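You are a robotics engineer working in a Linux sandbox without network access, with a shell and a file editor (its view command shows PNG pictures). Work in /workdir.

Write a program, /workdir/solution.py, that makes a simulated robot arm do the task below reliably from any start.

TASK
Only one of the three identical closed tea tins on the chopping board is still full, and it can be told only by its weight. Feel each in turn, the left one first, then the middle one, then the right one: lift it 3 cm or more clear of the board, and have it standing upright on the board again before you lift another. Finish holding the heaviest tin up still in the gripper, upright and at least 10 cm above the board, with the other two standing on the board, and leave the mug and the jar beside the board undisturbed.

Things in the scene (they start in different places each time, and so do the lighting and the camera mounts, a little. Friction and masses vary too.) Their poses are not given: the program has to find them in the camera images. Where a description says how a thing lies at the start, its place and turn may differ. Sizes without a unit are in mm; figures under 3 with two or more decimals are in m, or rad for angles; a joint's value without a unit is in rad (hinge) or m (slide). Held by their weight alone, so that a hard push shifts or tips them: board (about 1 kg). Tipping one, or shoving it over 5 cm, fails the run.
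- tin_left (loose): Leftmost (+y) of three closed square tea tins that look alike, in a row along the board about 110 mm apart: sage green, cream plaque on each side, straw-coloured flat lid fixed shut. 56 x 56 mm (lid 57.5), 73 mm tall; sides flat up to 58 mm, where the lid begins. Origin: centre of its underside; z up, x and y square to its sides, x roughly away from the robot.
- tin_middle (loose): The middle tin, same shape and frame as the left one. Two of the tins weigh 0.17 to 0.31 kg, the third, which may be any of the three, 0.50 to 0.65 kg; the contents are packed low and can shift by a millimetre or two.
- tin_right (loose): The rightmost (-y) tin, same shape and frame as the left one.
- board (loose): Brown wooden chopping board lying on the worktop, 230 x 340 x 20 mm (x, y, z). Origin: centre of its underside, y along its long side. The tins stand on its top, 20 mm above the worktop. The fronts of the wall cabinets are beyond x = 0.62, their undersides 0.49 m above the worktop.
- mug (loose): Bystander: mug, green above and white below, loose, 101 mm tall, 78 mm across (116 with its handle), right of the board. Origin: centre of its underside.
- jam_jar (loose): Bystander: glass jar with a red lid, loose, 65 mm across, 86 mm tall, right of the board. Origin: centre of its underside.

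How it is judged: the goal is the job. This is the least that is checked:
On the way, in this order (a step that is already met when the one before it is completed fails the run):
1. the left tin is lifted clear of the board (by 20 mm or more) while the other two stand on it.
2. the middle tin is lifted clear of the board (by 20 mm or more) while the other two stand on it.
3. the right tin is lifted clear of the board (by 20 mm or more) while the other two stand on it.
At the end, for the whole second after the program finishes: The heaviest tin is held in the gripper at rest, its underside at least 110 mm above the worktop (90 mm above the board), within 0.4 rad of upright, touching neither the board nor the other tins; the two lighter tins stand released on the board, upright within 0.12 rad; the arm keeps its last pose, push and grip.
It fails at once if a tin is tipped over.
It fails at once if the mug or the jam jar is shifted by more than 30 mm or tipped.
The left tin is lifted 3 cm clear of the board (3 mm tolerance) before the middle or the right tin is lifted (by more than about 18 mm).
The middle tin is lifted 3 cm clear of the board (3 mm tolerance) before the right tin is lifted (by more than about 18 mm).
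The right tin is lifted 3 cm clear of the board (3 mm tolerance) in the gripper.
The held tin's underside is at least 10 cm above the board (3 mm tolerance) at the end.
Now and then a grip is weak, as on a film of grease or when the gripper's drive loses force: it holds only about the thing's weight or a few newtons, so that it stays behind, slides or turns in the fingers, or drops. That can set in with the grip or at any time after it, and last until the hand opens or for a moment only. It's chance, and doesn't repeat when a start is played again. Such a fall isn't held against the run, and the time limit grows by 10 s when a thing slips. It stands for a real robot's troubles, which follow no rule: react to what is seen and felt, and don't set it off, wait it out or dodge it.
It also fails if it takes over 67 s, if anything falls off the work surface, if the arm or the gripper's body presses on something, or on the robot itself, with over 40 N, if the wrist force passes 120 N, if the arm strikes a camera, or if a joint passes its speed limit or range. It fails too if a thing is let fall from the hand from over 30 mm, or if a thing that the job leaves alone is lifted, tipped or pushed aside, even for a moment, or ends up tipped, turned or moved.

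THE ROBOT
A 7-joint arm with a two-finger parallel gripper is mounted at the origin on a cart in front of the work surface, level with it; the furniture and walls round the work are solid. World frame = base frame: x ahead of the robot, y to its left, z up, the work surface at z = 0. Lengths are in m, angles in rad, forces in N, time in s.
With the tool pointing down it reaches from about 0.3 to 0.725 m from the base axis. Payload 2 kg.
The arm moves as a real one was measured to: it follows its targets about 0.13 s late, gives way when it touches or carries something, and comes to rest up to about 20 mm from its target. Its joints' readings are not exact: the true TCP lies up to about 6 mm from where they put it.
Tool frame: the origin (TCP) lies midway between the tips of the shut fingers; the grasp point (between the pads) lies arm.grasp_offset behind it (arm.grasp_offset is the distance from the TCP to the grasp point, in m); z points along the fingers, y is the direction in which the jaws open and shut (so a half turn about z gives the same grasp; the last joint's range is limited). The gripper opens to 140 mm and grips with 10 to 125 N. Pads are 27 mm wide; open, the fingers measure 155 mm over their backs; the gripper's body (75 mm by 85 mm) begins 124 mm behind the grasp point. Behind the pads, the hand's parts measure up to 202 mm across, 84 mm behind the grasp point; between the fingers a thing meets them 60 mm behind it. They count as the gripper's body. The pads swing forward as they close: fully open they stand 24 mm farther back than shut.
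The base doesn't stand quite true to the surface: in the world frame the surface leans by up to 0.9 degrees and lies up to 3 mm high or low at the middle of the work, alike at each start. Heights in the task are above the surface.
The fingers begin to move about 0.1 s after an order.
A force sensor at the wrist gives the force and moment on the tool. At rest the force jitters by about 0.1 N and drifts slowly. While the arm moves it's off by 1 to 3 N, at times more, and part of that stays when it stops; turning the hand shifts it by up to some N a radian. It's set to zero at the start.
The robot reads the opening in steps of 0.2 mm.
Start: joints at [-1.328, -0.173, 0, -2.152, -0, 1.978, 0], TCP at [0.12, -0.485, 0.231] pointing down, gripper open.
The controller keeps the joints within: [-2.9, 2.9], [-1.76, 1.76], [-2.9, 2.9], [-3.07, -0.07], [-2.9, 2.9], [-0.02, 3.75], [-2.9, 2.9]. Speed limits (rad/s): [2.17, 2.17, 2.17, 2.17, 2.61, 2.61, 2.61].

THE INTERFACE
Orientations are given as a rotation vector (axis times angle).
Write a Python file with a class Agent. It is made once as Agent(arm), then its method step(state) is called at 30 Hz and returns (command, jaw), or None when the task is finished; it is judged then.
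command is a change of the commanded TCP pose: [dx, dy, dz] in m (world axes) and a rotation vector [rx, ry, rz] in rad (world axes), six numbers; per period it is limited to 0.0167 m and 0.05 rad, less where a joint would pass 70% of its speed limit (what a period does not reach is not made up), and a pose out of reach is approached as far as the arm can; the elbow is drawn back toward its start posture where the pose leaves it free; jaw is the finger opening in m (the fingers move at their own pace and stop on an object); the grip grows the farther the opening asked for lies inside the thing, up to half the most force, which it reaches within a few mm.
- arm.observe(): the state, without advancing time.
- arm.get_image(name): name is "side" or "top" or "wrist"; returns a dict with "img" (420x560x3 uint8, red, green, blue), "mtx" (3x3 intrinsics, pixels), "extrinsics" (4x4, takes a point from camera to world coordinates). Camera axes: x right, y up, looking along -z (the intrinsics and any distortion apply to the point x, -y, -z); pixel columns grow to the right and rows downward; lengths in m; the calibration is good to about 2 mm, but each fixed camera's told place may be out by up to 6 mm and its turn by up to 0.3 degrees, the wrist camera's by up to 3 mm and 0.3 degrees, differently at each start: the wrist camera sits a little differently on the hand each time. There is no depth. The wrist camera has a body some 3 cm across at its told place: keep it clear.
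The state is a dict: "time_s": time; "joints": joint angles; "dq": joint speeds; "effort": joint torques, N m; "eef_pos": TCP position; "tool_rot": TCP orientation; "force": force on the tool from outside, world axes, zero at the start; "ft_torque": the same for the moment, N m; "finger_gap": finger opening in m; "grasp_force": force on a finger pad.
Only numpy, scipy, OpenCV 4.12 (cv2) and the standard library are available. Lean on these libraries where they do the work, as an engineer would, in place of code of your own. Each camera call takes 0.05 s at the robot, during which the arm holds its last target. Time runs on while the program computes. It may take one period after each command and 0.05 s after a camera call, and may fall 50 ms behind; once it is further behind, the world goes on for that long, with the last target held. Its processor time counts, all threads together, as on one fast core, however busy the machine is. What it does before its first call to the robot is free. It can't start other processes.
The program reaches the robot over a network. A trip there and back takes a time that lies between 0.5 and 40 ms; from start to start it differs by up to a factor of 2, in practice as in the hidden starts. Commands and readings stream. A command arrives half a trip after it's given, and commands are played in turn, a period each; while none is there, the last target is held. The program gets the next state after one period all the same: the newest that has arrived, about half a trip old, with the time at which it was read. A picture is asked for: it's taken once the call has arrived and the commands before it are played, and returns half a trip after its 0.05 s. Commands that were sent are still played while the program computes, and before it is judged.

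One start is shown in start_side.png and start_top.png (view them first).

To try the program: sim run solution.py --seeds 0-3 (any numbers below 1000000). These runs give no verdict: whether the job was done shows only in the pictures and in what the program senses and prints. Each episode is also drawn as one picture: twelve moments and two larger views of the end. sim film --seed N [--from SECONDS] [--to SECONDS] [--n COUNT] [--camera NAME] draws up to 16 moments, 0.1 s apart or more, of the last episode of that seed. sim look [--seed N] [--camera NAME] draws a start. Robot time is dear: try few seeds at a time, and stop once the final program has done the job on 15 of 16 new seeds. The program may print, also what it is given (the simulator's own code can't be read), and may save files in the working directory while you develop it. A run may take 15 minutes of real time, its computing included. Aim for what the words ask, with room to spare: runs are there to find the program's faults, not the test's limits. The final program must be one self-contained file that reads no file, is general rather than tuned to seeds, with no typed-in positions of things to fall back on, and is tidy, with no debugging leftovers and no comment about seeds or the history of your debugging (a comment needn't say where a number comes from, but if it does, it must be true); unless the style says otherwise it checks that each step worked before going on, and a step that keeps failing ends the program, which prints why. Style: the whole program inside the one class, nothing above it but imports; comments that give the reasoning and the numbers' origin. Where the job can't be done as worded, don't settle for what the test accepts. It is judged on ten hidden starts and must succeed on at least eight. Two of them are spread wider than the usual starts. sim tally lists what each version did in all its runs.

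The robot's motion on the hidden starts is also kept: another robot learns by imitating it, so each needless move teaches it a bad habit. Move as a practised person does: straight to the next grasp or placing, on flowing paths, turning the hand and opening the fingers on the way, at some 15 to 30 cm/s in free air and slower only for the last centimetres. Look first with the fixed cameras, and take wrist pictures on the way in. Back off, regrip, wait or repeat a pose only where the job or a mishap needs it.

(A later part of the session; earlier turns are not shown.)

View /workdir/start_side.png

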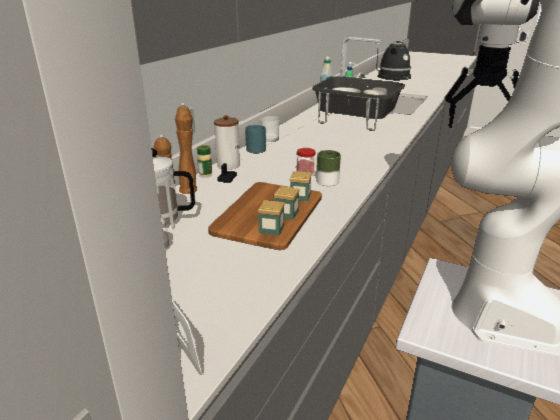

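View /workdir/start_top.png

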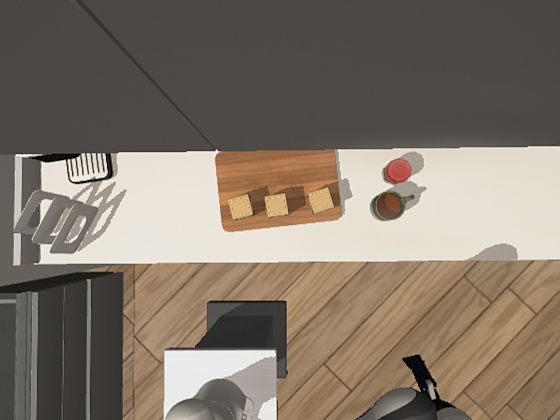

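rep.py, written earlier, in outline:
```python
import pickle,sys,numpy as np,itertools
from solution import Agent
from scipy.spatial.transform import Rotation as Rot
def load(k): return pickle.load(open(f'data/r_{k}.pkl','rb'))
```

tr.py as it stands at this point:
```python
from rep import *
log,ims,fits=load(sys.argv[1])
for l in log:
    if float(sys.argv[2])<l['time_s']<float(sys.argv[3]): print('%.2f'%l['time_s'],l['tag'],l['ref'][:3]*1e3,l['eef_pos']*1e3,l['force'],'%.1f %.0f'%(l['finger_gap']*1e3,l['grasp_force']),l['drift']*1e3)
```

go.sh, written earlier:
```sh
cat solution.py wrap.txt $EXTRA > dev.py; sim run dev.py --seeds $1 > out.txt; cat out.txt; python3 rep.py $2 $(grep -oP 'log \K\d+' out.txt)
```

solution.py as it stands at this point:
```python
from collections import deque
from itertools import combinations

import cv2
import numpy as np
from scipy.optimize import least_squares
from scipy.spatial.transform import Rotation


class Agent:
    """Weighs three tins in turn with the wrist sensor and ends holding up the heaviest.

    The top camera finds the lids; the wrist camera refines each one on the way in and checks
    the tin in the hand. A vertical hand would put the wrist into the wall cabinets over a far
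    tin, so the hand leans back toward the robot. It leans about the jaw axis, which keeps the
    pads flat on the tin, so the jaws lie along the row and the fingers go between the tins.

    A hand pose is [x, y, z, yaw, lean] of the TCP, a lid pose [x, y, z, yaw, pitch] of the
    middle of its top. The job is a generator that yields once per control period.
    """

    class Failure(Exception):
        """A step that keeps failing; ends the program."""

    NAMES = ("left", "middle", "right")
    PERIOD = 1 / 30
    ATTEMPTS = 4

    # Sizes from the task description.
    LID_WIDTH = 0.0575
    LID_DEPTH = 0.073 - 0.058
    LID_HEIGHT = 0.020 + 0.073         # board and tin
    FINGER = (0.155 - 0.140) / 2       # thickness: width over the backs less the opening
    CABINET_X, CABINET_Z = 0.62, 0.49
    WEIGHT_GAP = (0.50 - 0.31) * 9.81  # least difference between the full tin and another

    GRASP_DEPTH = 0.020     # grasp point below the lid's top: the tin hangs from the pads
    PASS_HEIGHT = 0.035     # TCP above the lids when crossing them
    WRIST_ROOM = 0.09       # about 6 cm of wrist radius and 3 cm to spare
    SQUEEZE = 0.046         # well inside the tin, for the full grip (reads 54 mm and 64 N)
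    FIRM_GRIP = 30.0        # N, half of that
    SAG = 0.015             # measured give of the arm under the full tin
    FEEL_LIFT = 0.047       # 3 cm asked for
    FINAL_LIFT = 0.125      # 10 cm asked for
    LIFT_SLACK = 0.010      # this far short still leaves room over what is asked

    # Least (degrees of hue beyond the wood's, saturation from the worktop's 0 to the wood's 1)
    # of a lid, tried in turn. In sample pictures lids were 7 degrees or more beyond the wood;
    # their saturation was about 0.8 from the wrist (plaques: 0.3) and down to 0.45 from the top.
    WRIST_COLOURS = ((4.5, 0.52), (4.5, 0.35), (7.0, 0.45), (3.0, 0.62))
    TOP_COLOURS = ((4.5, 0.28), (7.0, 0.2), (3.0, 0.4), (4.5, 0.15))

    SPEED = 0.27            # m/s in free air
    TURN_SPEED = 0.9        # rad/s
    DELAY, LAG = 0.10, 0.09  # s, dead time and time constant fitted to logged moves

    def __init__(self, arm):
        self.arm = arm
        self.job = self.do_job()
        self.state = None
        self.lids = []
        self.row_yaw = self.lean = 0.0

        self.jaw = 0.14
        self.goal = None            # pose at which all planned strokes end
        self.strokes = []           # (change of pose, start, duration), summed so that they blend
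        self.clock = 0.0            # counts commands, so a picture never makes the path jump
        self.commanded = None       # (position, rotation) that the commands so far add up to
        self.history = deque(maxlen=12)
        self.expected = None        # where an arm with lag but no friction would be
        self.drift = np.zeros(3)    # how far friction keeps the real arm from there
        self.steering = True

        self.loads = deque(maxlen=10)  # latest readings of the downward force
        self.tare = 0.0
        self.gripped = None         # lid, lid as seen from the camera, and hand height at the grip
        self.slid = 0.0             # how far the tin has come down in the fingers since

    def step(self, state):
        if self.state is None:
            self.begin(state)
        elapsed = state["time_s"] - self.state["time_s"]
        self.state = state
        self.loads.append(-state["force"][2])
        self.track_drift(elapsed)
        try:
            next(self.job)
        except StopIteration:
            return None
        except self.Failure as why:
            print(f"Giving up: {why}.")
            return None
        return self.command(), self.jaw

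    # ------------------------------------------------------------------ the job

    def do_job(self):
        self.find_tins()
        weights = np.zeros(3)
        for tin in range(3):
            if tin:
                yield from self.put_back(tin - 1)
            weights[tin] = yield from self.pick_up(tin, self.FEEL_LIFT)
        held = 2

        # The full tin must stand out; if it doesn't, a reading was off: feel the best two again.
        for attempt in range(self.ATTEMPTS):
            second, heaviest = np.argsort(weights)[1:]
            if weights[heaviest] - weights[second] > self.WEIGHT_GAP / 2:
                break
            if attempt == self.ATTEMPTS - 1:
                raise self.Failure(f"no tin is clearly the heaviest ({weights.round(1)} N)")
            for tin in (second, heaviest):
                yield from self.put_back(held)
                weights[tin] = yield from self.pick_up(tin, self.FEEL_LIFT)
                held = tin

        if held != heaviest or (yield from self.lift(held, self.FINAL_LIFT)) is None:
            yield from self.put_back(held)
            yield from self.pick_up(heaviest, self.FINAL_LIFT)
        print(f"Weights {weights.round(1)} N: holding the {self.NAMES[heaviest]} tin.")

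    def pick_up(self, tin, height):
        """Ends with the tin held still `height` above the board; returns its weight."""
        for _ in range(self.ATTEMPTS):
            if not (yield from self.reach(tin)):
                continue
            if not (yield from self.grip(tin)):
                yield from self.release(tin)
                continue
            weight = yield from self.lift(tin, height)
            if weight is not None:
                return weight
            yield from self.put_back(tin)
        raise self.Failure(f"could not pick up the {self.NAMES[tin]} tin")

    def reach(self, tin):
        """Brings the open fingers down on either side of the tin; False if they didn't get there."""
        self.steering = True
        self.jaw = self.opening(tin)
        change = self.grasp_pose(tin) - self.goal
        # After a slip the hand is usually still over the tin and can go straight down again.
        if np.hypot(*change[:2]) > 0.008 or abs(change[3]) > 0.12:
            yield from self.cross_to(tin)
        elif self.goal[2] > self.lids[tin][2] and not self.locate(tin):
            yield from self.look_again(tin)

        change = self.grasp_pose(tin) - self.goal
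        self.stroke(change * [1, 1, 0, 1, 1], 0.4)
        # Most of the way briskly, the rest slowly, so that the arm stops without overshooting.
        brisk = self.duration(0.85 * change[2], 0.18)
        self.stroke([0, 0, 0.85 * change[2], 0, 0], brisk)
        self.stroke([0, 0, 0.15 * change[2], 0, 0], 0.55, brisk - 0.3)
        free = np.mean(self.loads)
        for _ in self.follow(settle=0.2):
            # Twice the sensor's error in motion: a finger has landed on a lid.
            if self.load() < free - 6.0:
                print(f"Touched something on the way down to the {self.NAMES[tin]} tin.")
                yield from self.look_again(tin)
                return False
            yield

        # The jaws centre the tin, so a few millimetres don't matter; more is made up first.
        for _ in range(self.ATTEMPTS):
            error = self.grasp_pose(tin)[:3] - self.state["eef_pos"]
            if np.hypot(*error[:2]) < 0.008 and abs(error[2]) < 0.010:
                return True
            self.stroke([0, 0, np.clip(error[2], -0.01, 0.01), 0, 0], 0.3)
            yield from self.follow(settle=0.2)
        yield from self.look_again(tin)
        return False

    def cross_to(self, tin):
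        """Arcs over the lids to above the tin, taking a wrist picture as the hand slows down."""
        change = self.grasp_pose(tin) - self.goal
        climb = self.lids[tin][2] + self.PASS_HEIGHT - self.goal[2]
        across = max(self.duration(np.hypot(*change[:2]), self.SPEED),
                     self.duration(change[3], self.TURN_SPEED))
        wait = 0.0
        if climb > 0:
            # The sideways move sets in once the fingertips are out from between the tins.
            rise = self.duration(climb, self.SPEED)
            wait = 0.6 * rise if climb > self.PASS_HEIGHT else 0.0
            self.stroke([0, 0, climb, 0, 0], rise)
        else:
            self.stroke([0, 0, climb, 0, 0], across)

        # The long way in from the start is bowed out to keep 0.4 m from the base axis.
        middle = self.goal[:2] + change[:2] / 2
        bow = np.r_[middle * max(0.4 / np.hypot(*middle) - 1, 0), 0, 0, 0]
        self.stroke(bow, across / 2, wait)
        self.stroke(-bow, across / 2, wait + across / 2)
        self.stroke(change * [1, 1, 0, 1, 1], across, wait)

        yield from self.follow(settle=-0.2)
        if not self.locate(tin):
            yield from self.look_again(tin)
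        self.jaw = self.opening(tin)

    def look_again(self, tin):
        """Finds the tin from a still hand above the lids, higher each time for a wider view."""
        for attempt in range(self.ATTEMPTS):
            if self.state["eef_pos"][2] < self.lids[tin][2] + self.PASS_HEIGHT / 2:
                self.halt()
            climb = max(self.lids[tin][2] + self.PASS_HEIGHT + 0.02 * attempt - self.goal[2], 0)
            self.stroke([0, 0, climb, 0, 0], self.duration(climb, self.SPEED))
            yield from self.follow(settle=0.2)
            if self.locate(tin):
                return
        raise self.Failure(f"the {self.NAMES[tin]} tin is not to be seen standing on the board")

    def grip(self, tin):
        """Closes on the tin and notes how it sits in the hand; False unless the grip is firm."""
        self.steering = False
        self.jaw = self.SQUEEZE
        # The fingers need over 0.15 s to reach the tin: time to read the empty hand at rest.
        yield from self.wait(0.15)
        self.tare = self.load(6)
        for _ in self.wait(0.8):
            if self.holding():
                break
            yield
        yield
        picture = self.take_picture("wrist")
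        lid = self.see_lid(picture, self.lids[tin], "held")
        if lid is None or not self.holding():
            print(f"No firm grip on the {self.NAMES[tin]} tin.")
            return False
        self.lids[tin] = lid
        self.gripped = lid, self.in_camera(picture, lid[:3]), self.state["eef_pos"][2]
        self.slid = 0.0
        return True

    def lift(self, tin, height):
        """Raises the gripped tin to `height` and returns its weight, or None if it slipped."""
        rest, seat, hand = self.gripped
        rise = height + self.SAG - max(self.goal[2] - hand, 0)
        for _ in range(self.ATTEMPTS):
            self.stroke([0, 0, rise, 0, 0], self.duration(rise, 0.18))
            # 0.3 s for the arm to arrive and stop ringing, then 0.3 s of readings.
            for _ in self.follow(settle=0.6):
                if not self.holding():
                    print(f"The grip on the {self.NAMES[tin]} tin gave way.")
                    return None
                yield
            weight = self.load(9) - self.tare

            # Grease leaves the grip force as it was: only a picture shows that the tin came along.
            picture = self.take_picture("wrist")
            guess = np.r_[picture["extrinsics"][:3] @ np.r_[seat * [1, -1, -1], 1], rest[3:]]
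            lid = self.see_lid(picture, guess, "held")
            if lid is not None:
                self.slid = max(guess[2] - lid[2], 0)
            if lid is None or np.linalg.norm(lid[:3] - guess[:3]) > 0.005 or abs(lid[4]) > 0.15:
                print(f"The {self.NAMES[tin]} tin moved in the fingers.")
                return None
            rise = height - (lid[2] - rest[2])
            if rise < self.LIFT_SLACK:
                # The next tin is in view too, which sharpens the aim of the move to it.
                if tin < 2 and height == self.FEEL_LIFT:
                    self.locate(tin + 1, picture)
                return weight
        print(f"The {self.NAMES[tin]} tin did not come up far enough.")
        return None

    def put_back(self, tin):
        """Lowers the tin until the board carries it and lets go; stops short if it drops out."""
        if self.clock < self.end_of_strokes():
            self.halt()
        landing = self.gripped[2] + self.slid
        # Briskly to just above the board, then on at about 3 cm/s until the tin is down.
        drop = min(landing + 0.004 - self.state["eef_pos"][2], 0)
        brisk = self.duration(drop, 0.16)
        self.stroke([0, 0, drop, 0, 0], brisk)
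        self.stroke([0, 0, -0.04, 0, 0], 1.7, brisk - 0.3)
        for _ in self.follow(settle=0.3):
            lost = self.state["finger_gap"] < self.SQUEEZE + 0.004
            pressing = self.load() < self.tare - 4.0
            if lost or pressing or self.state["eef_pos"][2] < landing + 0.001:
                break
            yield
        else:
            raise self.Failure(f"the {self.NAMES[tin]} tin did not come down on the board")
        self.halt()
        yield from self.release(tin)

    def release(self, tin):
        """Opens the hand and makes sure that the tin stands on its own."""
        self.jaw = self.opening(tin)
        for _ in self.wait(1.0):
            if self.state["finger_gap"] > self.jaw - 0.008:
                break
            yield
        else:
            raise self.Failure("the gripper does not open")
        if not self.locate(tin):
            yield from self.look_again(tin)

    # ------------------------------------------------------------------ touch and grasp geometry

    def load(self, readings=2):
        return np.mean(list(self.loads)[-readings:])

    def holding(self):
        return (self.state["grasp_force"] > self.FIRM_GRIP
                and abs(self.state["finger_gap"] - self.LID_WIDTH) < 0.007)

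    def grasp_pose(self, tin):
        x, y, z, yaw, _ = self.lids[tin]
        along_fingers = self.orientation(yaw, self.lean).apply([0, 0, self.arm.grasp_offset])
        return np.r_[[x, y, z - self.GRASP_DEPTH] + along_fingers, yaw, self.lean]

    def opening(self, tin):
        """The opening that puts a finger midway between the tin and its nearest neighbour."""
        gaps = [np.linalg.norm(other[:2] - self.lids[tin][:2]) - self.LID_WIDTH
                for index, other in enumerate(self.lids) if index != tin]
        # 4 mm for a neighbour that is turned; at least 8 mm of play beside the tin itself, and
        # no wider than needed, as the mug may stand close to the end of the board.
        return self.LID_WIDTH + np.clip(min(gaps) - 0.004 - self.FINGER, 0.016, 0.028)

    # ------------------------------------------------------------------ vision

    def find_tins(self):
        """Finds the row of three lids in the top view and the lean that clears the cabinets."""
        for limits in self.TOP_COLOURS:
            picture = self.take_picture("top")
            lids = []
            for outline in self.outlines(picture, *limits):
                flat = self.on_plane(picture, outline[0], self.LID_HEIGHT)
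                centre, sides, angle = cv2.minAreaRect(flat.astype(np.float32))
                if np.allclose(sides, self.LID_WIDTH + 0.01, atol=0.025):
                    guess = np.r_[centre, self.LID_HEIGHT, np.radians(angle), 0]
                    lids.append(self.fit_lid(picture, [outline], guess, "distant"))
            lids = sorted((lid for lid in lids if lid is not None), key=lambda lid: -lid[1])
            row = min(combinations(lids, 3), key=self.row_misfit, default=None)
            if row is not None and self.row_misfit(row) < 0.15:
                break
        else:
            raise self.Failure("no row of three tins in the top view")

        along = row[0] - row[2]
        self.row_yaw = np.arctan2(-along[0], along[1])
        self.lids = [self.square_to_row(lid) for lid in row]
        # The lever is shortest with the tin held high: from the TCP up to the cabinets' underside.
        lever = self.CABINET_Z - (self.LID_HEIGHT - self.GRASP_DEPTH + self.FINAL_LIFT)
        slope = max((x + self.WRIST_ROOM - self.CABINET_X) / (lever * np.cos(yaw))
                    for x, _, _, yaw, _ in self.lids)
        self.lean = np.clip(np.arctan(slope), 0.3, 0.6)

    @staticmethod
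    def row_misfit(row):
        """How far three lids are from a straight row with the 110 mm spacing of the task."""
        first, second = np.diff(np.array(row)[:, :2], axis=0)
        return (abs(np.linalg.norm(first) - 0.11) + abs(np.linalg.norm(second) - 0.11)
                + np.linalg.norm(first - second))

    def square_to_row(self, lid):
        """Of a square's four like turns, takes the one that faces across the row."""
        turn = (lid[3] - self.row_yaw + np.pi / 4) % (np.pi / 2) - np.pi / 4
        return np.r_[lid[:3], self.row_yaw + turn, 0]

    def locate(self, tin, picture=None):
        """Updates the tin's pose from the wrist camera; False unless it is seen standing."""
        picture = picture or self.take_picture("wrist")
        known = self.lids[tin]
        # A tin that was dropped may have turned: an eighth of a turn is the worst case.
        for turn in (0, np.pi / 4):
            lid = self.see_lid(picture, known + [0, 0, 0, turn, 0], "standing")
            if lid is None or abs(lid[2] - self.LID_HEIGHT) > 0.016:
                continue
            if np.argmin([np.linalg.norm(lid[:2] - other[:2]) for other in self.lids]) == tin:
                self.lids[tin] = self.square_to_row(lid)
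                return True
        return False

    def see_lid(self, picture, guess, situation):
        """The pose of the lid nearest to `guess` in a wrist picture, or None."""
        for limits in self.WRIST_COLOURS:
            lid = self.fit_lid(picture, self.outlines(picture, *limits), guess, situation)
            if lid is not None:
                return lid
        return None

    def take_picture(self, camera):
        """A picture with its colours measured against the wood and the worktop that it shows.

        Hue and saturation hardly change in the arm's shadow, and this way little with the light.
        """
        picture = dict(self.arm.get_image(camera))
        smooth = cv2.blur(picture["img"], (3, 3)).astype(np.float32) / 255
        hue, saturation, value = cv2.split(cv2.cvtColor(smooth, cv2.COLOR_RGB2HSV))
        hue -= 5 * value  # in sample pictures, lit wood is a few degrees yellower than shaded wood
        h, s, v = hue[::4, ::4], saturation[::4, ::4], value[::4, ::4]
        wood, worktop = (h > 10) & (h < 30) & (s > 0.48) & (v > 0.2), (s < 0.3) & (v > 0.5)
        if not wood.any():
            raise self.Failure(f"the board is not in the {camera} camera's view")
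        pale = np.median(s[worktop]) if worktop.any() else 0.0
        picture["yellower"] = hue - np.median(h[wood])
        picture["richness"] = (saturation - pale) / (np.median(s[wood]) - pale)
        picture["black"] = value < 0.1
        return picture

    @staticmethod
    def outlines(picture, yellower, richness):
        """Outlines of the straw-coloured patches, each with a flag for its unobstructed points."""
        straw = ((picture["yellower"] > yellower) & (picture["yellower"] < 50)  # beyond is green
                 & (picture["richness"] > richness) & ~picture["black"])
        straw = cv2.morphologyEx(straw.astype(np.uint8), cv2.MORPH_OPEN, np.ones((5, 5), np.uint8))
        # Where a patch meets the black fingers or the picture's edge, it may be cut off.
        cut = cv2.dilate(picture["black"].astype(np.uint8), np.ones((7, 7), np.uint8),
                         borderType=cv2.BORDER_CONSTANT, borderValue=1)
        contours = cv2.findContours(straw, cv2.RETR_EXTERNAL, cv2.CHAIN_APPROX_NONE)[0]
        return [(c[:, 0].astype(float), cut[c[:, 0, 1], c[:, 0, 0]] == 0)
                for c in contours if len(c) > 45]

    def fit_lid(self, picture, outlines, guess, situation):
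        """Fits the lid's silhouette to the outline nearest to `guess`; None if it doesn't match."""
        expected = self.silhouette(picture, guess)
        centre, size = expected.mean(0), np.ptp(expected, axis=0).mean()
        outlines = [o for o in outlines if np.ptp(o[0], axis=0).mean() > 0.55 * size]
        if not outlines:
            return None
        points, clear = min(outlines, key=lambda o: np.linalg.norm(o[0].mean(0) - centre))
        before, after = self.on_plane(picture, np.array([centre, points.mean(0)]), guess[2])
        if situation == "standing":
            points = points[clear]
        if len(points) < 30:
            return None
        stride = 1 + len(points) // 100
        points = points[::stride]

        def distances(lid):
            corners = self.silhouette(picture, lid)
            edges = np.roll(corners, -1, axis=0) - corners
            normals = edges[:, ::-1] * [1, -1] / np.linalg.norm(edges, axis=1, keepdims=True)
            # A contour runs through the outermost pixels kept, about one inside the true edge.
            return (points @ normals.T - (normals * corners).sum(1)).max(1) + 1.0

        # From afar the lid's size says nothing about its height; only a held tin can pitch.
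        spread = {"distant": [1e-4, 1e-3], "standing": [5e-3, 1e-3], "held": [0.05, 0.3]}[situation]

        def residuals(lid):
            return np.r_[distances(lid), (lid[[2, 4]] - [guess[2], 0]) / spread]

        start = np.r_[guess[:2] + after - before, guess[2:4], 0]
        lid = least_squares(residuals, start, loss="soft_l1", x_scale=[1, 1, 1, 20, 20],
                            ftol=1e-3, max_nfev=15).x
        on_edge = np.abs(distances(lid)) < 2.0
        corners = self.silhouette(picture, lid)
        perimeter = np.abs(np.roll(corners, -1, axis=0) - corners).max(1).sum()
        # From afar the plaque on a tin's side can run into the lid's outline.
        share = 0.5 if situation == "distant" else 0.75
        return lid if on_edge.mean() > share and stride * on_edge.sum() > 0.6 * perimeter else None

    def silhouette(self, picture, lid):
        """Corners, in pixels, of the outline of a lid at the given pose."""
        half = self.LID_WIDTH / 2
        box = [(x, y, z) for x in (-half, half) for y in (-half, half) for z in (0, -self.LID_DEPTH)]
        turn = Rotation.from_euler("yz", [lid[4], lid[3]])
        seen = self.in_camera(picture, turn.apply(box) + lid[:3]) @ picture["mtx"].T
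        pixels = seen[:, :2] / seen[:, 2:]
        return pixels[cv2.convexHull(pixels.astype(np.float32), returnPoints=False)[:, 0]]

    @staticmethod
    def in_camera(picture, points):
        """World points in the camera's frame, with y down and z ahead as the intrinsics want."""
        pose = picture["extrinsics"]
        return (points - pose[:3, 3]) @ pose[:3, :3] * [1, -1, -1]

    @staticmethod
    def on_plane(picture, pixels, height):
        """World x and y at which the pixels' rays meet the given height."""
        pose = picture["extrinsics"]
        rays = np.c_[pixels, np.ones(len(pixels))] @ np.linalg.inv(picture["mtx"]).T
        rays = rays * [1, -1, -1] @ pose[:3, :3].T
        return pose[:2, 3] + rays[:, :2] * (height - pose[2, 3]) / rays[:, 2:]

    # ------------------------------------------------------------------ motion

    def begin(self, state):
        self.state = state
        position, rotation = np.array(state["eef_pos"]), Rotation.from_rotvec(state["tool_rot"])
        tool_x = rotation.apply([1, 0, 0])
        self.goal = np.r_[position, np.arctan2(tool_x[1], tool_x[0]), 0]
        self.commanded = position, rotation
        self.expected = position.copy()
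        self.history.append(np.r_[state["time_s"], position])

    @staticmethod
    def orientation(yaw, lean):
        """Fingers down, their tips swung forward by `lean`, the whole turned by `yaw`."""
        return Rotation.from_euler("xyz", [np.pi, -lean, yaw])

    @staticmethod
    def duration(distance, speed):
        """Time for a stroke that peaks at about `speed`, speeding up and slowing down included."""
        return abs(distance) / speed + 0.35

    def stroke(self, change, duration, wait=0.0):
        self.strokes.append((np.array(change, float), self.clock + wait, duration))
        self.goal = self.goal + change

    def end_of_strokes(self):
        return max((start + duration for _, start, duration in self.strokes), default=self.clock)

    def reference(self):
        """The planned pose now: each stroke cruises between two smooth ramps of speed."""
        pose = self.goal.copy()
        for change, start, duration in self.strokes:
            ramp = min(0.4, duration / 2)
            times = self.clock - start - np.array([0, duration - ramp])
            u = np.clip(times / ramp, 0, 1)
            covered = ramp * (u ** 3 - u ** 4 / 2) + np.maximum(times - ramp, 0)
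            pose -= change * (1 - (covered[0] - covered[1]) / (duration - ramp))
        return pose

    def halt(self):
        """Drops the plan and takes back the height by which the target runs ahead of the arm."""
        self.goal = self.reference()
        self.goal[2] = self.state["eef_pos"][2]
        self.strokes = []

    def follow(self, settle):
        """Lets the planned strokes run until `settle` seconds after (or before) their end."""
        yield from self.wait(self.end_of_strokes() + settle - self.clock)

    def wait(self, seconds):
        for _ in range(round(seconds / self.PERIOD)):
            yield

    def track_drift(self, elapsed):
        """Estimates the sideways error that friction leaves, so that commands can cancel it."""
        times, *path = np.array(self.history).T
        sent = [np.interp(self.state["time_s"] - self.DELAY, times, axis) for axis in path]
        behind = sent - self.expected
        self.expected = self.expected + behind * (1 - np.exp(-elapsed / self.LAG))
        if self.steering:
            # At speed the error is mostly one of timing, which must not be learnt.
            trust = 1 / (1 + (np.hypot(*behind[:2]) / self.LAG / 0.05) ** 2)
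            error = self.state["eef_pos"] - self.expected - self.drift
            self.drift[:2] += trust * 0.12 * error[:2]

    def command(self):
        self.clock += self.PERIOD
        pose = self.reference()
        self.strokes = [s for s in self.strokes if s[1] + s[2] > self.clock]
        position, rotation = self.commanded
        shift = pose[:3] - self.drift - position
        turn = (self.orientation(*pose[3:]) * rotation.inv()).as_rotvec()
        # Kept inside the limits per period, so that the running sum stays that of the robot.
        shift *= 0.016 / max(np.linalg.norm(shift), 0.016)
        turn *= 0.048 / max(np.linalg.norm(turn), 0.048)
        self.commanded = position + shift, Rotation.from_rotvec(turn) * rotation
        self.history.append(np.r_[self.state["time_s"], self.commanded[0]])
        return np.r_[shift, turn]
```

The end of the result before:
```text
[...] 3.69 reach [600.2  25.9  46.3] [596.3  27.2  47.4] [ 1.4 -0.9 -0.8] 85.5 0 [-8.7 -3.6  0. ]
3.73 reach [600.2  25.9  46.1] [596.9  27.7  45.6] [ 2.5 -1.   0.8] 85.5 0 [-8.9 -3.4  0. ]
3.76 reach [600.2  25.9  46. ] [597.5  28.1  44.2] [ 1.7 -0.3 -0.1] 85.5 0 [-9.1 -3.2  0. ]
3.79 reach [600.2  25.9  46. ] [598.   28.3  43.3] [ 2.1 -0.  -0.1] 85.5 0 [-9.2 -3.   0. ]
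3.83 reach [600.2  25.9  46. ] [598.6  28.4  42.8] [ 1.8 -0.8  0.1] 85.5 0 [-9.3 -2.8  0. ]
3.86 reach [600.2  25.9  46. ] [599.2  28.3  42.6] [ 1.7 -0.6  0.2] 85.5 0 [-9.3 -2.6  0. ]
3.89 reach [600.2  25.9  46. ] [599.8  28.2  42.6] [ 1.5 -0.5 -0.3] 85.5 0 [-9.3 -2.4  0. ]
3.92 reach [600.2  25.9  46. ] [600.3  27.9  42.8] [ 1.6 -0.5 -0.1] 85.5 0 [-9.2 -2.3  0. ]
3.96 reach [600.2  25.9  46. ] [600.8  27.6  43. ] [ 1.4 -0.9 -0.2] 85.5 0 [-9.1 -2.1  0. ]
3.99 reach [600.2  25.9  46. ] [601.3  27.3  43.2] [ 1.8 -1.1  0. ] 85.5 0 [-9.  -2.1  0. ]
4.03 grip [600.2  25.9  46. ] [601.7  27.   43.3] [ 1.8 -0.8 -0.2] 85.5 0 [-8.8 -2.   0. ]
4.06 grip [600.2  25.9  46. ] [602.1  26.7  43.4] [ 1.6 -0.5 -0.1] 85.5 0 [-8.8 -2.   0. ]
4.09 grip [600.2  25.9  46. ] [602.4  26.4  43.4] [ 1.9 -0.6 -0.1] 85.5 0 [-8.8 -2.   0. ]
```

```bash
cd /workdir; python3 - <<'E'
from rep import *
import glob
for k in '9962772052 93880453 95460217 101061323 96394332'.split():
    log,ims,fits=load(k)
    g=[l['grasp_force'] for l in log if l['tag'] in('lift','put_back')]
    y=[]
    for l0,l in zip(log,log[1:]):
        if l0['tag']=='grip' and l['tag']=='lift': y.append(Rot.from_rotvec(l['tool_rot']).inv().apply(l['lids'][l['tin']][:3]-l['eef_pos'])*1e3)
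    print(k,np.sort(g)[:3],max(g),np.array(y).ravel())
s=open('/workdir/solution.py').read()
def rep(a,b):
    global s
    assert s.count(a)==1,a
    s=s.replace(a,b)
rep("FIRM_GRIP = 30.0        # N, half of that","FIRM_GRIP = 45.0        # N; a tin sliding in the fingers was seen to read under 40")
rep('''        self.stroke([0, 0, 0.85 * change[2], 0, 0], brisk)
        self.stroke([0, 0, 0.15 * change[2], 0, 0], 0.55, brisk - 0.3)
''','''        # A large correction gets a head start, to be done before the fingers are between the tins.
        wait = min(12 * np.hypot(*change[:2]), 0.25)
        self.stroke([0, 0, 0.85 * change[2], 0, 0], brisk, wait)
        self.stroke([0, 0, 0.15 * change[2], 0, 0], 0.55, wait + brisk - 0.3)
''')
rep("0.6 * rise","0.65 * rise")
rep("landing + 0.004 -","landing + 0.009 -")
rep('''            pressing = self.load() < self.tare - 4.0
            if lost or pressing or self.state["eef_pos"][2] < landing + 0.001:
''','''            pressing = self.load(3) < self.tare - 2.5
            # The lagging arm covers the last 2 mm before the fingers begin to open.
            if lost or pressing or self.state["eef_pos"][2] < landing + 0.002:
''')
rep('''        self.halt()
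        yield from self.release(tin)
''','''        planned = self.reference()[2]
        self.halt()
        self.goal[2] = max(self.goal[2], planned)  # a target held up against the sag stays up
        yield from self.release(tin)
''')
open('/workdir/solution.py','w').write(s)
E
bash go.sh 31,23,24,11 2>&1 | head -120
```

```text
9962772052 [40.1 41.4 41.9] 67.92202983051538 [  6.   -1.8 -41.7   7.7  -1.9 -39.3   7.8  -1.9 -36.2   7.4  -1.8 -40.2]
93880453 [17.1 44.8 62.8] 69.61347095668316 [  6.1   1.  -41.5   6.5   0.8 -40.9   5.3   0.7 -42.6   6.8   0.9 -39.9]
95460217 [63.2 63.2 63.3] 65.58477446436882 [  6.9  -1.6 -41.2   6.3  -1.6 -40.3   5.6  -1.6 -41.3   7.2  -1.7 -39. ]
101061323 [29.3 32.2 34.5] 70.93395179137588 [  5.4  -1.1 -42.9   6.7  -1.1 -43.4   5.6  -1.1 -44.8   6.7  -1.1 -39.9   5.2  -1.1 -39.5]
96394332 [63.4 63.4 63.4] 65.68366935476661 [  3.1  -0.7 -49.9   6.4  -1.  -42.4   6.7  -1.1 -39.7   4.4  -1.  -44.2]
seed 31: ran (18.0 s)
  peaks (forces smoothed over 0.04 s; joint_speed as a share of its limit): {'wrist_N': 7.78, 'joint_speed': 0.57}
  printed:
    Weights [2.  3.5 6.4] N: holding the right tin.
    log 196638438
seed 23: ran (23.23 s)
  peaks (forces smoothed over 0.04 s; joint_speed as a share of its limit): {'wrist_N': 8.05, 'joint_speed': 0.36}
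  printed:
    Weights [2.2 6.4 3. ] N: holding the middle tin.
    log 210442215
seed 24: ran (18.89 s)
  peaks (forces smoothed over 0.04 s; joint_speed as a share of its limit): {'wrist_N': 7.64, 'joint_speed': 0.46}
  printed:
    Weights [2.1 2.6 5.7] N: holding the right tin.
    log 201409123
seed 11: ran (23.67 s)
  peaks (forces smoothed over 0.04 s; joint_speed as a share of its limit): {'wrist_N': 8.07, 'joint_speed': 0.5}
  printed:
    Weights [5.2 2.8 2.1] N: holding the left tin.
    log 211440914
seed 11 drawn, picture: /workdir/pics/film_14_11.png
seed 23 drawn, picture: /workdir/pics/film_14_23.png
seed 24 drawn, picture: /workdir/pics/film_14_24.png
seed 31 drawn, picture: /workdir/pics/film_14_31.png
4 run
== 196638438 T 16.6 fits failed [] maxcpu 0.016 maxdt 0.10
   2.06 reach      0 entry [ 0.4 -0.2] maxlat 0.3 end [  0.5  -0.1 -22.4]
   3.29 grip       0 tare 0.34
   3.59 lift       0 w 2.03 rise 55
   5.94 release    0 peak -1.2 after -0.1 v 27
   6.17 cross_to   1 exit dev [ 9.  -3.9]
   7.17 reach      1 entry [0.3 3.4] maxlat 3.6 end [ -1.5   0.3 -23.5]
   8.43 grip       1 tare 0.26
   8.73 lift       1 w 3.47 rise 54
  11.06 release    1 peak -0.9 after -0.2 v 29
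  11.29 cross_to   2 exit dev [ 9.7 -0.9]
  12.32 reach      2 entry [-4.5  1.6] maxlat 1.6 end [ -1.1  -0.  -23.3]
  13.54 grip       2 tare 0.24
  13.84 lift       2 w 6.24 rise 126
   inhand [0.5, 0.4, 0.2, 0.2] z [90 87 89 89 89 91 91]
== 210442215 T 21.9 fits failed [] maxcpu 0.016 maxdt 0.10
   2.66 reach      0 entry [-1.3 -3. ] maxlat 3.0 end [ -1.7   1.2 -23.2]
   3.92 grip       0 tare -0.20
   4.22 lift       0 w 2.21 rise 55
   6.91 release    0 peak 4.0 after 0.2 v 1
   7.14 cross_to   1 exit dev [ 2.6 -0.2]
   8.20 reach      1 entry [-4.1  0.1] maxlat 3.1 end [ -4.    1.4 -22.3]
   9.46 grip       1 tare 0.04
   9.76 lift       1 w 6.43 rise 44
  12.15 release    1 peak 1.2 after -0.7 v 19
  12.38 cross_to   2 exit dev [ 8.1 -0.9]
  13.38 reach      2 entry [-4.5  0.2] maxlat 2.5 end [ -3.7   2.5 -22.6]
  14.60 grip       2 tare 0.03
  14.90 lift       2 w 2.98 rise 52
  17.29 release    2 peak -0.9 after -0.3 v 20
  17.52 cross_to   1 exit dev [7.2 0.1]
  18.55 reach      1 entry [-4.8  0.3] maxlat 2.3 end [ -2.6  -2.3 -22.7]
  19.78 grip       1 tare -0.02
  20.08 lift       1 w 6.14 rise 122
   inhand [0.5, 0.4, 0.6, 1.0] z [94 89 94 91 88 92 92 92 94]
== 201409123 T 17.5 fits failed [] maxcpu 0.016 maxdt 0.10
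   2.73 reach      0 entry [ 0.8 -4.5] maxlat 4.5 end [ -1.2   1.3 -22.8]
   4.08 grip       0 tare 0.36
   4.38 lift       0 w 2.10 rise 55
   6.74 release    0 peak -0.7 after -1.0 v 25
   6.97 cross_to   1 exit dev [ 7.7 -0.8]
   7.97 reach      1 entry [-3.8 -0.4] maxlat 3.4 end [ -4.7   3.  -22.7]
   9.19 grip       1 tare 0.32
   9.49 lift       1 w 2.67 rise 52
  11.86 release    1 peak -0.8 after -0.4 v 23
  12.09 cross_to   2 exit dev [ 7.2 -1.1]
  13.15 reach      2 entry [-2.5  2.4] maxlat 3.4 end [ -2.1   0.7 -23.4]
  14.41 grip       2 tare 0.30
  14.71 lift       2 w 5.89 rise 125
   inhand [0.1, 0.7, 0.3, 1.0] z [89 86 89 88 83 88 88]
== 211440914 T 22.3 fits failed [] maxcpu 0.020 maxdt 0.10
   2.69 reach      0 entry [ 0.3 -3.1] maxlat 3.1 end [ -0.7   0.8 -22.8]
   4.15 grip       0 tare -0.29
   4.45 lift       0 w 5.26 rise 47
   6.80 release    0 peak -1.3 after -0.3 v 22
   7.03 cross_to   1 exit dev [ 8.9 -0. ]
   8.09 reach      1 entry [-1.8 -0.8] maxlat 4.3 end [ -5.8   2.5 -22.8]
   9.32 grip       1 tare -0.37
   9.62 lift       1 w 2.75 rise 52
  11.97 release    1 peak -0.1 after -0.7 v 23
  12.21 cross_to   2 exit dev [ 6.8 -0.6]
  13.24 reach      2 entry [-3.  -1.1] maxlat 3.1 end [ -3.6   3.1 -22.3]
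  14.47 grip       2 tare -0.71
  14.78 lift       2 w 2.04 rise 53
  17.18 release    2 peak -0.8 after 0.3 v 20
  17.41 cross_to   0 exit dev [6.3 2.2]
  18.91 reach      0 entry [-3.4 -6.4] maxlat 6.4 end [  0.3   0.8 -22.4]
  20.21 grip       0 tare -0.53
  20.51 lift       0 w 5.37 rise 125
   inhand [0.3, 1.0, 0.1, 0.1] z [90 86 90 92 85 90 90 89 85]
```

```bash
cd /workdir; cat > inj.txt <<'E'

Logged=Agent
class Agent(Logged):
    done=set(); on=None
    def locate(s,tin,picture=None):
        r=super().locate(tin,picture)
        if tin==1 and picture is None and 'aim' not in s.done:
            s.done.add('aim'); a=s.lids[1][3]; s.lids[1][:2]+=.018*np.array([-np.sin(a),np.cos(a)]); print('inject aim')
        return r
    def lift(s,tin,h):
        if tin==0 and 'stay' not in s.done: s.done.add('stay'); s.on='stay'; print('inject stay')
        if h>.1 and 'slide' not in s.done: s.done.add('slide'); s.on='slide'; s.t0=s.clock; print('inject slide')
        r=yield from super().lift(tin,h)
        if tin==2 and r and 'w' not in s.done: s.done.add('w'); r=5.3; print('inject weight')
        return r
    def step(s,st):
        if s.on=='stay': st=dict(st,grasp_force=64.,finger_gap=.0545)
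        r=super().step(st)
        if r is None: return r
        if r[1]>.06: s.on=None
        if s.on=='stay': return r[0],.059
        if s.on=='slide' and st['eef_pos'][2]>.075 and s.clock<s.t0+.95: return r[0],.0585
        return r
E
EXTRA=inj.txt bash go.sh 4,1 -v | grep -v " pic "
```

```text
seed 4: ran (39.71 s)
  peaks (forces smoothed over 0.04 s; joint_speed as a share of its limit): {'wrist_N': 22.53, 'joint_speed': 0.41}
  printed:
    inject stay
    The left tin moved in the fingers.
    The grip on the left tin gave way.
    inject aim
    Touched something on the way down to the middle tin.
    inject weight
    inject slide
    The grip on the left tin gave way.
    Weights [5.3 2.9 2.3] N: holding the left tin.
    log 317064874
seed 1: ran (42.51 s)
  peaks (forces smoothed over 0.04 s; joint_speed as a share of its limit): {'wrist_N': 17.42, 'joint_speed': 0.36}
  printed:
    inject stay
    The left tin moved in the fingers.
    inject aim
    Touched something on the way down to the middle tin.
    The grip on the middle tin gave way.
    inject weight
    inject slide
    The grip on the middle tin gave way.
    Weights [2.2 5.4 2.4] N: holding the middle tin.
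    log 321359947
seed 1 drawn, picture: /workdir/pics/film_16_1.png
seed 4 drawn, picture: /workdir/pics/film_16_4.png
2 run
== 317064874 T 38.3 fits failed [] maxcpu 0.028 maxdt 0.15
   0.00 cross_to   0 
   2.76 reach      0 entry [-0.3 -3.7] maxlat 3.7 end [ -0.2   1.  -22.8]
   4.16 grip       0 tare -0.01
   4.46 lift       0 w -0.25 rise 58
   5.83 release    0 peak 0.6 after -0.2 v 1
   6.08 reach      0 entry [2.4 0.5] maxlat 1.9 end [ -4.2  -1.8 -23.1]
   7.30 grip       0 tare -0.38
   7.60 lift       0 w 4.90 rise 46
   8.56 put_back   0 
   9.86 release    0 peak 4.1 after 0.3 v 1
  10.09 reach      0 entry [-0.5 -0.8] maxlat 0.9 end [ -0.   -0.1 -20.5]
  11.02 grip       0 tare -0.37
  11.32 lift       0 w 5.87 rise 46
  12.68 put_back   0 
  13.62 release    0 peak -1.5 after 0.4 v 32
  13.85 cross_to   1 exit dev [ 9.9 -0.1]
  14.85 reach      1 
  15.71 look_again 1 
  16.38 cross_to   1 
  16.67 reach      1 entry [-6.6 -0.8] maxlat 1.0 end [ -3.7  -1.  -22.7]
  17.86 grip       1 tare -0.35
  18.16 lift       1 w 2.93 rise 52
  19.52 put_back   1 
  20.52 release    1 peak -0.6 after -0.6 v 22
  20.75 cross_to   2 exit dev [6.7 0.7]
  21.75 reach      2 entry [-3.6 -0.6] maxlat 2.3 end [ -4.    1.  -22.4]
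  22.98 grip       2 tare -0.28
  23.28 lift       2 w 2.01 rise 53
  24.64 put_back   2 
  25.63 release    2 peak -0.3 after -0.1 v 24
  25.87 reach      2 entry [-0.3 -0.1] maxlat 0.4 end [  1.1   0.2 -19.4]
  26.79 grip       2 tare -0.31
  27.09 lift       2 w 2.31 rise 54
  28.45 put_back   2 
  29.44 release    2 peak -0.8 after 0.1 v 24
  29.68 cross_to   0 exit dev [ 9.3 -0. ]
  31.07 reach      0 entry [-4.8 -4.3] maxlat 4.7 end [  0.1   0.8 -22.5]
  32.31 grip       0 tare 0.13
  32.61 lift       0 w 5.40 rise 46
  34.17 put_back   0 
  34.50 release    0 peak 10.1 after -0.4 v 42
  34.70 cross_to   0 exit dev [0.3 0.2]
  35.06 reach      0 entry [-10.    0.3] maxlat 1.9 end [ -3.5  -1.3 -23.8]
  36.25 grip       0 tare -0.38
  36.55 lift       0 w 6.16 rise 124
  38.34 end        None 
   inhand [58.4, 0.3, 0.3, 0.8, 0.8, 0.1, 0.1] z [84 88 88 88 86 88 87 88 88 85 88 88 87 87 87 86 89 89]
== 321359947 T 41.1 fits failed [] maxcpu 0.024 maxdt 0.15
   0.00 cross_to   0 
   2.83 reach      0 entry [1.4 0.2] maxlat 1.3 end [  1.9   0.7 -21.6]
   4.19 grip       0 tare -0.80
   4.49 lift       0 w -0.17 rise 60
   5.85 release    0 peak 0.3 after -0.5 v -1
   6.11 reach      0 entry [-2.8 -0.5] maxlat 0.6 end [ -3.9  -0.  -22.3]
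   7.33 grip       0 tare -1.10
   7.62 lift       0 w 2.28 rise 54
   8.98 put_back   0 
  10.01 release    0 peak -0.4 after -0.5 v 21
  10.24 cross_to   1 exit dev [7.8 2.3]
  11.30 reach      1 entry [-1.8  2. ] maxlat 2.0 end [-2.2  1.9 17.2]
  12.20 look_again 1 
  12.90 cross_to   1 
  13.23 reach      1 entry [-8.   1.3] maxlat 1.3 end [  1.3   0.6 -22.4]
  14.46 grip       1 tare -0.58
  14.69 lift       1 w 0.41 rise -0
  14.92 release    1 peak 0.6 after -0.4 v 0
  15.08 reach      1 entry [0.3 0.5] maxlat 0.5 end [  0.2   0.2 -21.2]
  15.97 grip       1 tare -0.72
  16.21 lift       1 w 5.22 rise 48
  17.57 put_back   1 
  18.53 release    1 peak -1.3 after -0.7 v 27
  18.73 cross_to   2 exit dev [11.  -0.9]
  19.66 reach      2 entry [-5.7  1.4] maxlat 1.8 end [ -0.6  -0.  -22.7]
  20.88 grip       2 tare -0.73
  21.15 lift       2 w 2.34 rise 54
  22.52 put_back   2 
  23.48 release    2 peak -0.5 after -0.2 v 30
  23.72 cross_to   1 exit dev [ 8.  -1.2]
  24.68 reach      1 entry [-5.3  0.5] maxlat 1.5 end [ -3.7   1.  -22.5]
  25.90 grip       1 tare -0.97
  26.17 lift       1 w 5.43 rise 47
  27.52 put_back   1 
  28.52 release    1 peak -1.0 after 0.0 v 22
  28.73 cross_to   2 exit dev [10.6 -0.7]
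  29.69 reach      2 entry [-4.9  1.5] maxlat 1.9 end [ -0.8   0.6 -23. ]
  30.92 grip       2 tare -0.75
  31.22 lift       2 w 2.39 rise 54
  32.58 put_back   2 
  33.54 release    2 peak -0.3 after -0.1 v 30
  33.77 cross_to   1 exit dev [ 8.1 -1.4]
  34.74 reach      1 entry [-5.5  0.3] maxlat 1.7 end [ -3.5   1.2 -22.5]
  35.97 grip       1 tare -1.28
  36.27 lift       1 w 7.07 rise 49
  37.09 put_back   1 
  37.23 release    1 peak 5.7 after 1.0 v -220
  37.42 cross_to   1 
  37.85 reach      1 entry [-4.8 -0.6] maxlat 1.3 end [ -3.7   0.6 -23. ]
  39.05 grip       1 tare -0.97
  39.35 lift       1 w 5.05 rise 125
  41.15 end        None 
   inhand [59.5, 0.2, 0.7, 0.3, 0.3, 0.2, 0.2] z [90 89 89 89 90 92 92 92 92 92 91 92 92 90 92 92 92 92 90 92 93]
```

```bash
cd /workdir; python3 tr.py 317064874 8.3 9.3|cut -c1-110; python3 tr.py 321359947 14.5 15.0; python3 tr.py 321359947 36.8 37.5; python3 - <<'E'
from rep import *
for k in '9962772052 93880453'.split():
    for l in load(k)[0]:
        if l['tag'] in('lift','put_back') and l['grasp_force']<58: print(k,'%.2f'%l['time_s'],l['tag'],round(l['grasp_force']),l['eef_pos'][2].round(3),round(l['finger_gap']*1e3,1))
E
sim film --seed 1 --from 36.8 --to 38.3 --n 12 --camera wrist
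```

```text
8.32 lift [602.2  28.6 111.8] [607.2  26.8  79. ] [ 2.6  0.2 -5. ] 54.7 63 [-5.9 -1.1  0. ]
8.36 lift [602.2  28.6 111.8] [607.9  26.7  83.3] [ 2.1  0.5 -4.4] 54.7 63 [-5.9 -1.1  0. ]
8.39 lift [602.2  28.6 111.8] [608.3  26.7  87.1] [ 0.8 -0.1 -4.6] 54.7 63 [-5.9 -1.1  0. ]
8.43 lift [602.2  28.6 111.8] [608.5  26.8  90.2] [ 0.4 -0.5 -4.6] 54.7 63 [-5.9 -1.1  0. ]
8.46 lift [602.2  28.6 111.8] [608.5  26.8  92.6] [ 0.7 -0.  -4.2] 54.7 63 [-5.9 -1.1  0. ]
8.49 lift [602.2  28.6 111.8] [608.5  27.   94.4] [ 1.4 -0.5 -3.9] 54.7 63 [-5.9 -1.1  0. ]
8.53 lift [602.2  28.6 111.8] [608.5  27.1  95.7] [ 1.  -1.2 -4.4] 54.7 61 [-5.9 -1.1  0. ]
8.56 put_back [602.2  28.6 111.8] [608.6  27.2  96.4] [ 1.  -0.8 -3.1] 55.2 34 [-5.9 -1.1  0. ]
8.59 put_back [602.2  28.6 111.5] [608.3  27.4  96.5] [ 1.5 -1.3 -6.4] 54.2 69 [-5.9 -1.1  0. ]
8.62 put_back [602.2  28.6 110.6] [607.8  27.4  96.2] [ 1.3 -1.2 -6. ] 54.2 69 [-5.9 -1.1  0. ]
8.66 put_back [602.2  28.6 109.1] [607.5  27.4  96.1] [ 2.2 -1.1 -5.8] 54.2 69 [-5.9 -1.1  0. ]
8.69 put_back [602.2  28.6 106.9] [607.3  27.4  96. ] [ 2.2 -0.9 -5.8] 54.2 69 [-5.9 -1.1  0. ]
8.72 put_back [602.2  28.6 103.9] [607.2  27.3  95.9] [ 2.2 -0.8 -5.4] 54.2 69 [-5.9 -1.1  0. ]
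8.76 put_back [602.2  28.6 100.4] [607.   27.2  95.7] [ 2.3 -0.7 -5.6] 54.2 69 [-5.9 -1.1  0. ]
8.79 put_back [602.2  28.6  96.3] [606.7  27.1  95.4] [ 2.5 -0.7 -5. ] 54.2 69 [-5.9 -1.1  0. ]
8.82 put_back [602.2  28.6  92.1] [606.1  26.9  94.8] [ 2.5 -0.6 -4.9] 54.2 69 [-5.9 -1.1  0. ]
8.86 put_back [602.2  28.6  87.9] [605.2  26.7  93.8] [ 1.9 -0.8 -4.5] 54.2 69 [-5.9 -1.1  0. ]
8.89 put_back [602.2  28.6  84. ] [604.   26.5  92.3] [ 2.6 -0.1 -4.1] 54.2 69 [-5.9 -1.1  0. ]
8.93 put_back [602.2  28.6  80.5] [602.9  26.4  90.3] [ 2.2  0.  -3.8] 54.2 69 [-5.9 -1.1  0. ]
8.96 put_back [602.2  28.6  77.6] [601.9  26.5  87.9] [ 3.2 -0.4 -4.1] 54.2 69 [-5.9 -1.1  0. ]
8.99 put_back [602.2  28.6  75.3] [601.   26.7  84.9] [ 2.2 -0.7 -5. ] 54.2 69 [-5.9 -1.1  0. ]
9.03 put_back [602.2  28.6  73.6] [600.2  27.   81.5] [ 1.8 -0.5 -5.1] 54.2 69 [-5.9 -1.1  0. ]
9.06 put_back [602.2  28.6  72.4] [599.4  27.3  77.9] [ 1.5 -0.7 -4. ] 54.2 69 [-5.9 -1.1  0. ]
9.09 put_back [602.2  28.6  71.5] [598.8  27.6  74.1] [ 1.7 -1.4 -3.9] 54.2 69 [-5.9 -1.1  0. ]
9.12 put_back [602.2  28.6  70.6] [598.2  27.9  70.4] [ 1.6 -1.8 -4.3] 54.2 69 [-5.9 -1.1  0. ]
9.16 put_back [602.2  28.6  69.7] [597.7  28.2  66.8] [ 1.7 -0.8 -5.2] 54.2 69 [-5.9 -1.1  0. ]
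9.19 put_back [602.2  28.6  68.7] [597.4  28.4  63.6] [ 0.6 -0.3 -5.9] 54.2 69 [-5.9 -1.1  0. ]
9.22 put_back [602.2  28.6  67.6] [597.2  28.6  60.7] [ 2.7 -1.5 -6.2] 54.2 69 [-5.9 -1.1  0. ]
9.26 put_back [602.2  28.6  66.6] [597.1  28.7  58.3] [ 2.5 -1.5 -6.2] 54.2 69 [-5.9 -1.1  0. ]
9.29 put_back [602.2  28.6  65.6] [597.3  28.9  56.7] [-1.7 -2.9  7.6] 54.2 71 [-5.9 -1.1  0. ]
14.53 grip [555.8   4.1  53.9] [557.2   4.6  52.1] [-1.   5.7  0.7] 74.2 0 [-8.  -1.1  0. ]
14.56 grip [555.8   4.1  53.9] [557.3   4.4  52.2] [-0.8  5.8  0.5] 74.2 0 [-8.  -1.1  0. ]
14.59 grip [555.8   4.1  53.9] [557.4   4.2  52.2] [-0.7  5.6  0.5] 70.1 0 [-8.  -1.1  0. ]
14.62 grip [555.8   4.1  53.9] [557.4   4.   52.2] [-0.6  5.7  0.6] 62.2 0 [-8.  -1.1  0. ]
14.66 grip [555.8   4.1  53.9] [557.5   4.2  52.3] [-6.3  4.6 19.1] 54.7 49 [-8.  -1.1  0. ]
14.69 lift [555.8   4.1  54. ] [558.3   4.1  52.9] [ 0.7  5.4 -2.8] 54.5 64 [-8.  -1.1  0. ]
14.78 lift [555.8   4.1  54.3] [558.3   4.2  52.6] [-1.   5.6  1.5] 54.5 65 [-8.  -1.1  0. ]
14.82 lift [555.8   4.1  55.2] [558.3   4.2  52.6] [-1.   5.3  1.2] 54.5 65 [-8.  -1.1  0. ]
14.85 lift [555.8   4.1  56.8] [558.2   4.2  52.6] [-0.4  5.7  0.4] 54.5 65 [-8.  -1.1  0. ]
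14.88 lift [555.8   4.1  59.2] [558.2   4.2  52.6] [-0.6  5.4  0.6] 54.5 65 [-8.  -1.1  0. ]
14.92 release [555.8   4.1  52.6] [558.2   4.1  52.6] [-0.5  5.5 -0.8] 55.4 26 [-8.  -1.1  0. ]
14.95 release [555.8   4.1  52.6] [558.3   4.1  52.6] [-1.1  5.5 -0.1] 55.7 10 [-8.  -1.1  0. ]
14.98 release [555.8   4.1  52.6] [558.3   4.1  52.7] [-1.1  5.6  0.8] 55.9 7 [-8.  -1.1  0. ]
36.83 lift [552.2   3.3 116.6] [553.3   4.3  59.8] [-2.3  4.6 -8.2] 54.5 64 [-6.5 -2.3  0. ]
36.86 lift [552.2   3.3 123.1] [554.1   4.4  63.6] [-1.3  5.1 -7. ] 54.5 64 [-6.5 -2.3  0. ]
36.89 lift [552.2   3.3 129.5] [555.1   4.5  68.3] [-1.9  4.8 -6.1] 54.5 64 [-6.5 -2.3  0. ]
36.92 lift [552.2   3.3 135.9] [556.1   4.7  73.8] [-1.   5.5 -5.9] 54.5 64 [-6.5 -2.3  0. ]
36.96 lift [552.2   3.3 142.3] [557.2   4.9  80. ] [-1.5  5.7 -3.8] 54.5 64 [-6.5 -2.3  0. ]
36.99 lift [552.2   3.3 148.7] [558.2   5.1  86.8] [-0.9  5.1 -4.2] 54.5 64 [-6.5 -2.3  0. ]
37.02 lift [552.2   3.3 155.1] [559.1   5.4  94. ] [-1.8  5.  -4. ] 54.5 64 [-6.5 -2.3  0. ]
37.06 lift [552.2   3.3 161.5] [559.8   5.7 101.5] [-2.2  4.4 -5.4] 54.5 64 [-6.5 -2.3  0. ]
37.09 put_back [552.2   3.3 109.1] [560.4   6.  109.1] [-1.5  5.4 -0.9] 57.5 0 [-6.5 -2.3  0. ]
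37.12 put_back [552.2   3.3 108.8] [561.7   6.2 117.7] [-1.   4.  -1.6] 58.5 0 [-6.5 -2.3  0. ]
37.16 put_back [552.2   3.3 108. ] [563.2   6.6 126.3] [0.  6.3 3. ] 58.5 0 [-6.5 -2.3  0. ]
37.19 put_back [552.2   3.3 106.5] [565.    6.7 133.6] [0.3 6.2 5.3] 58.5 0 [-6.5 -2.3  0. ]
37.23 release [552.2   3.3 138.2] [566.2   6.4 138.2] [-0.3  5.2  7. ] 58.5 0 [-6.5 -2.3  0. ]
37.26 release [552.2   3.3 138.2] [566.1   6.  139.1] [-1.2  5.6  6.1] 58.5 0 [-6.5 -2.3  0. ]
37.29 release [552.2   3.3 138.2] [565.2   5.6 137.4] [-0.   5.3  1.8] 58.5 0 [-6.5 -2.3  0. ]
37.33 release [552.2   3.3 138.2] [563.2   5.6 134.9] [-2.   6.4 -0.6] 58.5 0 [-6.5 -2.3  0. ]
37.36 release [552.2   3.3 138.2] [561.5   5.7 133.1] [-1.7  6.5 -0.3] 62.6 0 [-6.5 -2.3  0. ]
37.39 release [552.2   3.3 138.2] [560.8   5.7 132.4] [-1.3  6.8  0.3] 70.5 0 [-6.5 -2.3  0. ]
37.42 cross_to [552.2   3.3 138.1] [560.7   5.7 132.3] [-0.6  6.   1.2] 78.8 0 [-6.5 -2.3  0. ]
9962772052 9.22 lift 54 0.053 54.7
9962772052 9.26 lift 45 0.053 54.9
9962772052 9.29 lift 43 0.053 55.1
9962772052 9.32 lift 42 0.053 55.1
9962772052 9.36 lift 42 0.053 55.1
9962772052 9.39 lift 41 0.053 55.1
9962772052 9.43 lift 40 0.055 55.1
93880453 11.05 put_back 45 0.097 54.9
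93880453 11.08 put_back 17 0.095 55.6
picture: /workdir/pics/part_0_1.png
```

View /workdir/pics/part_0_1.png

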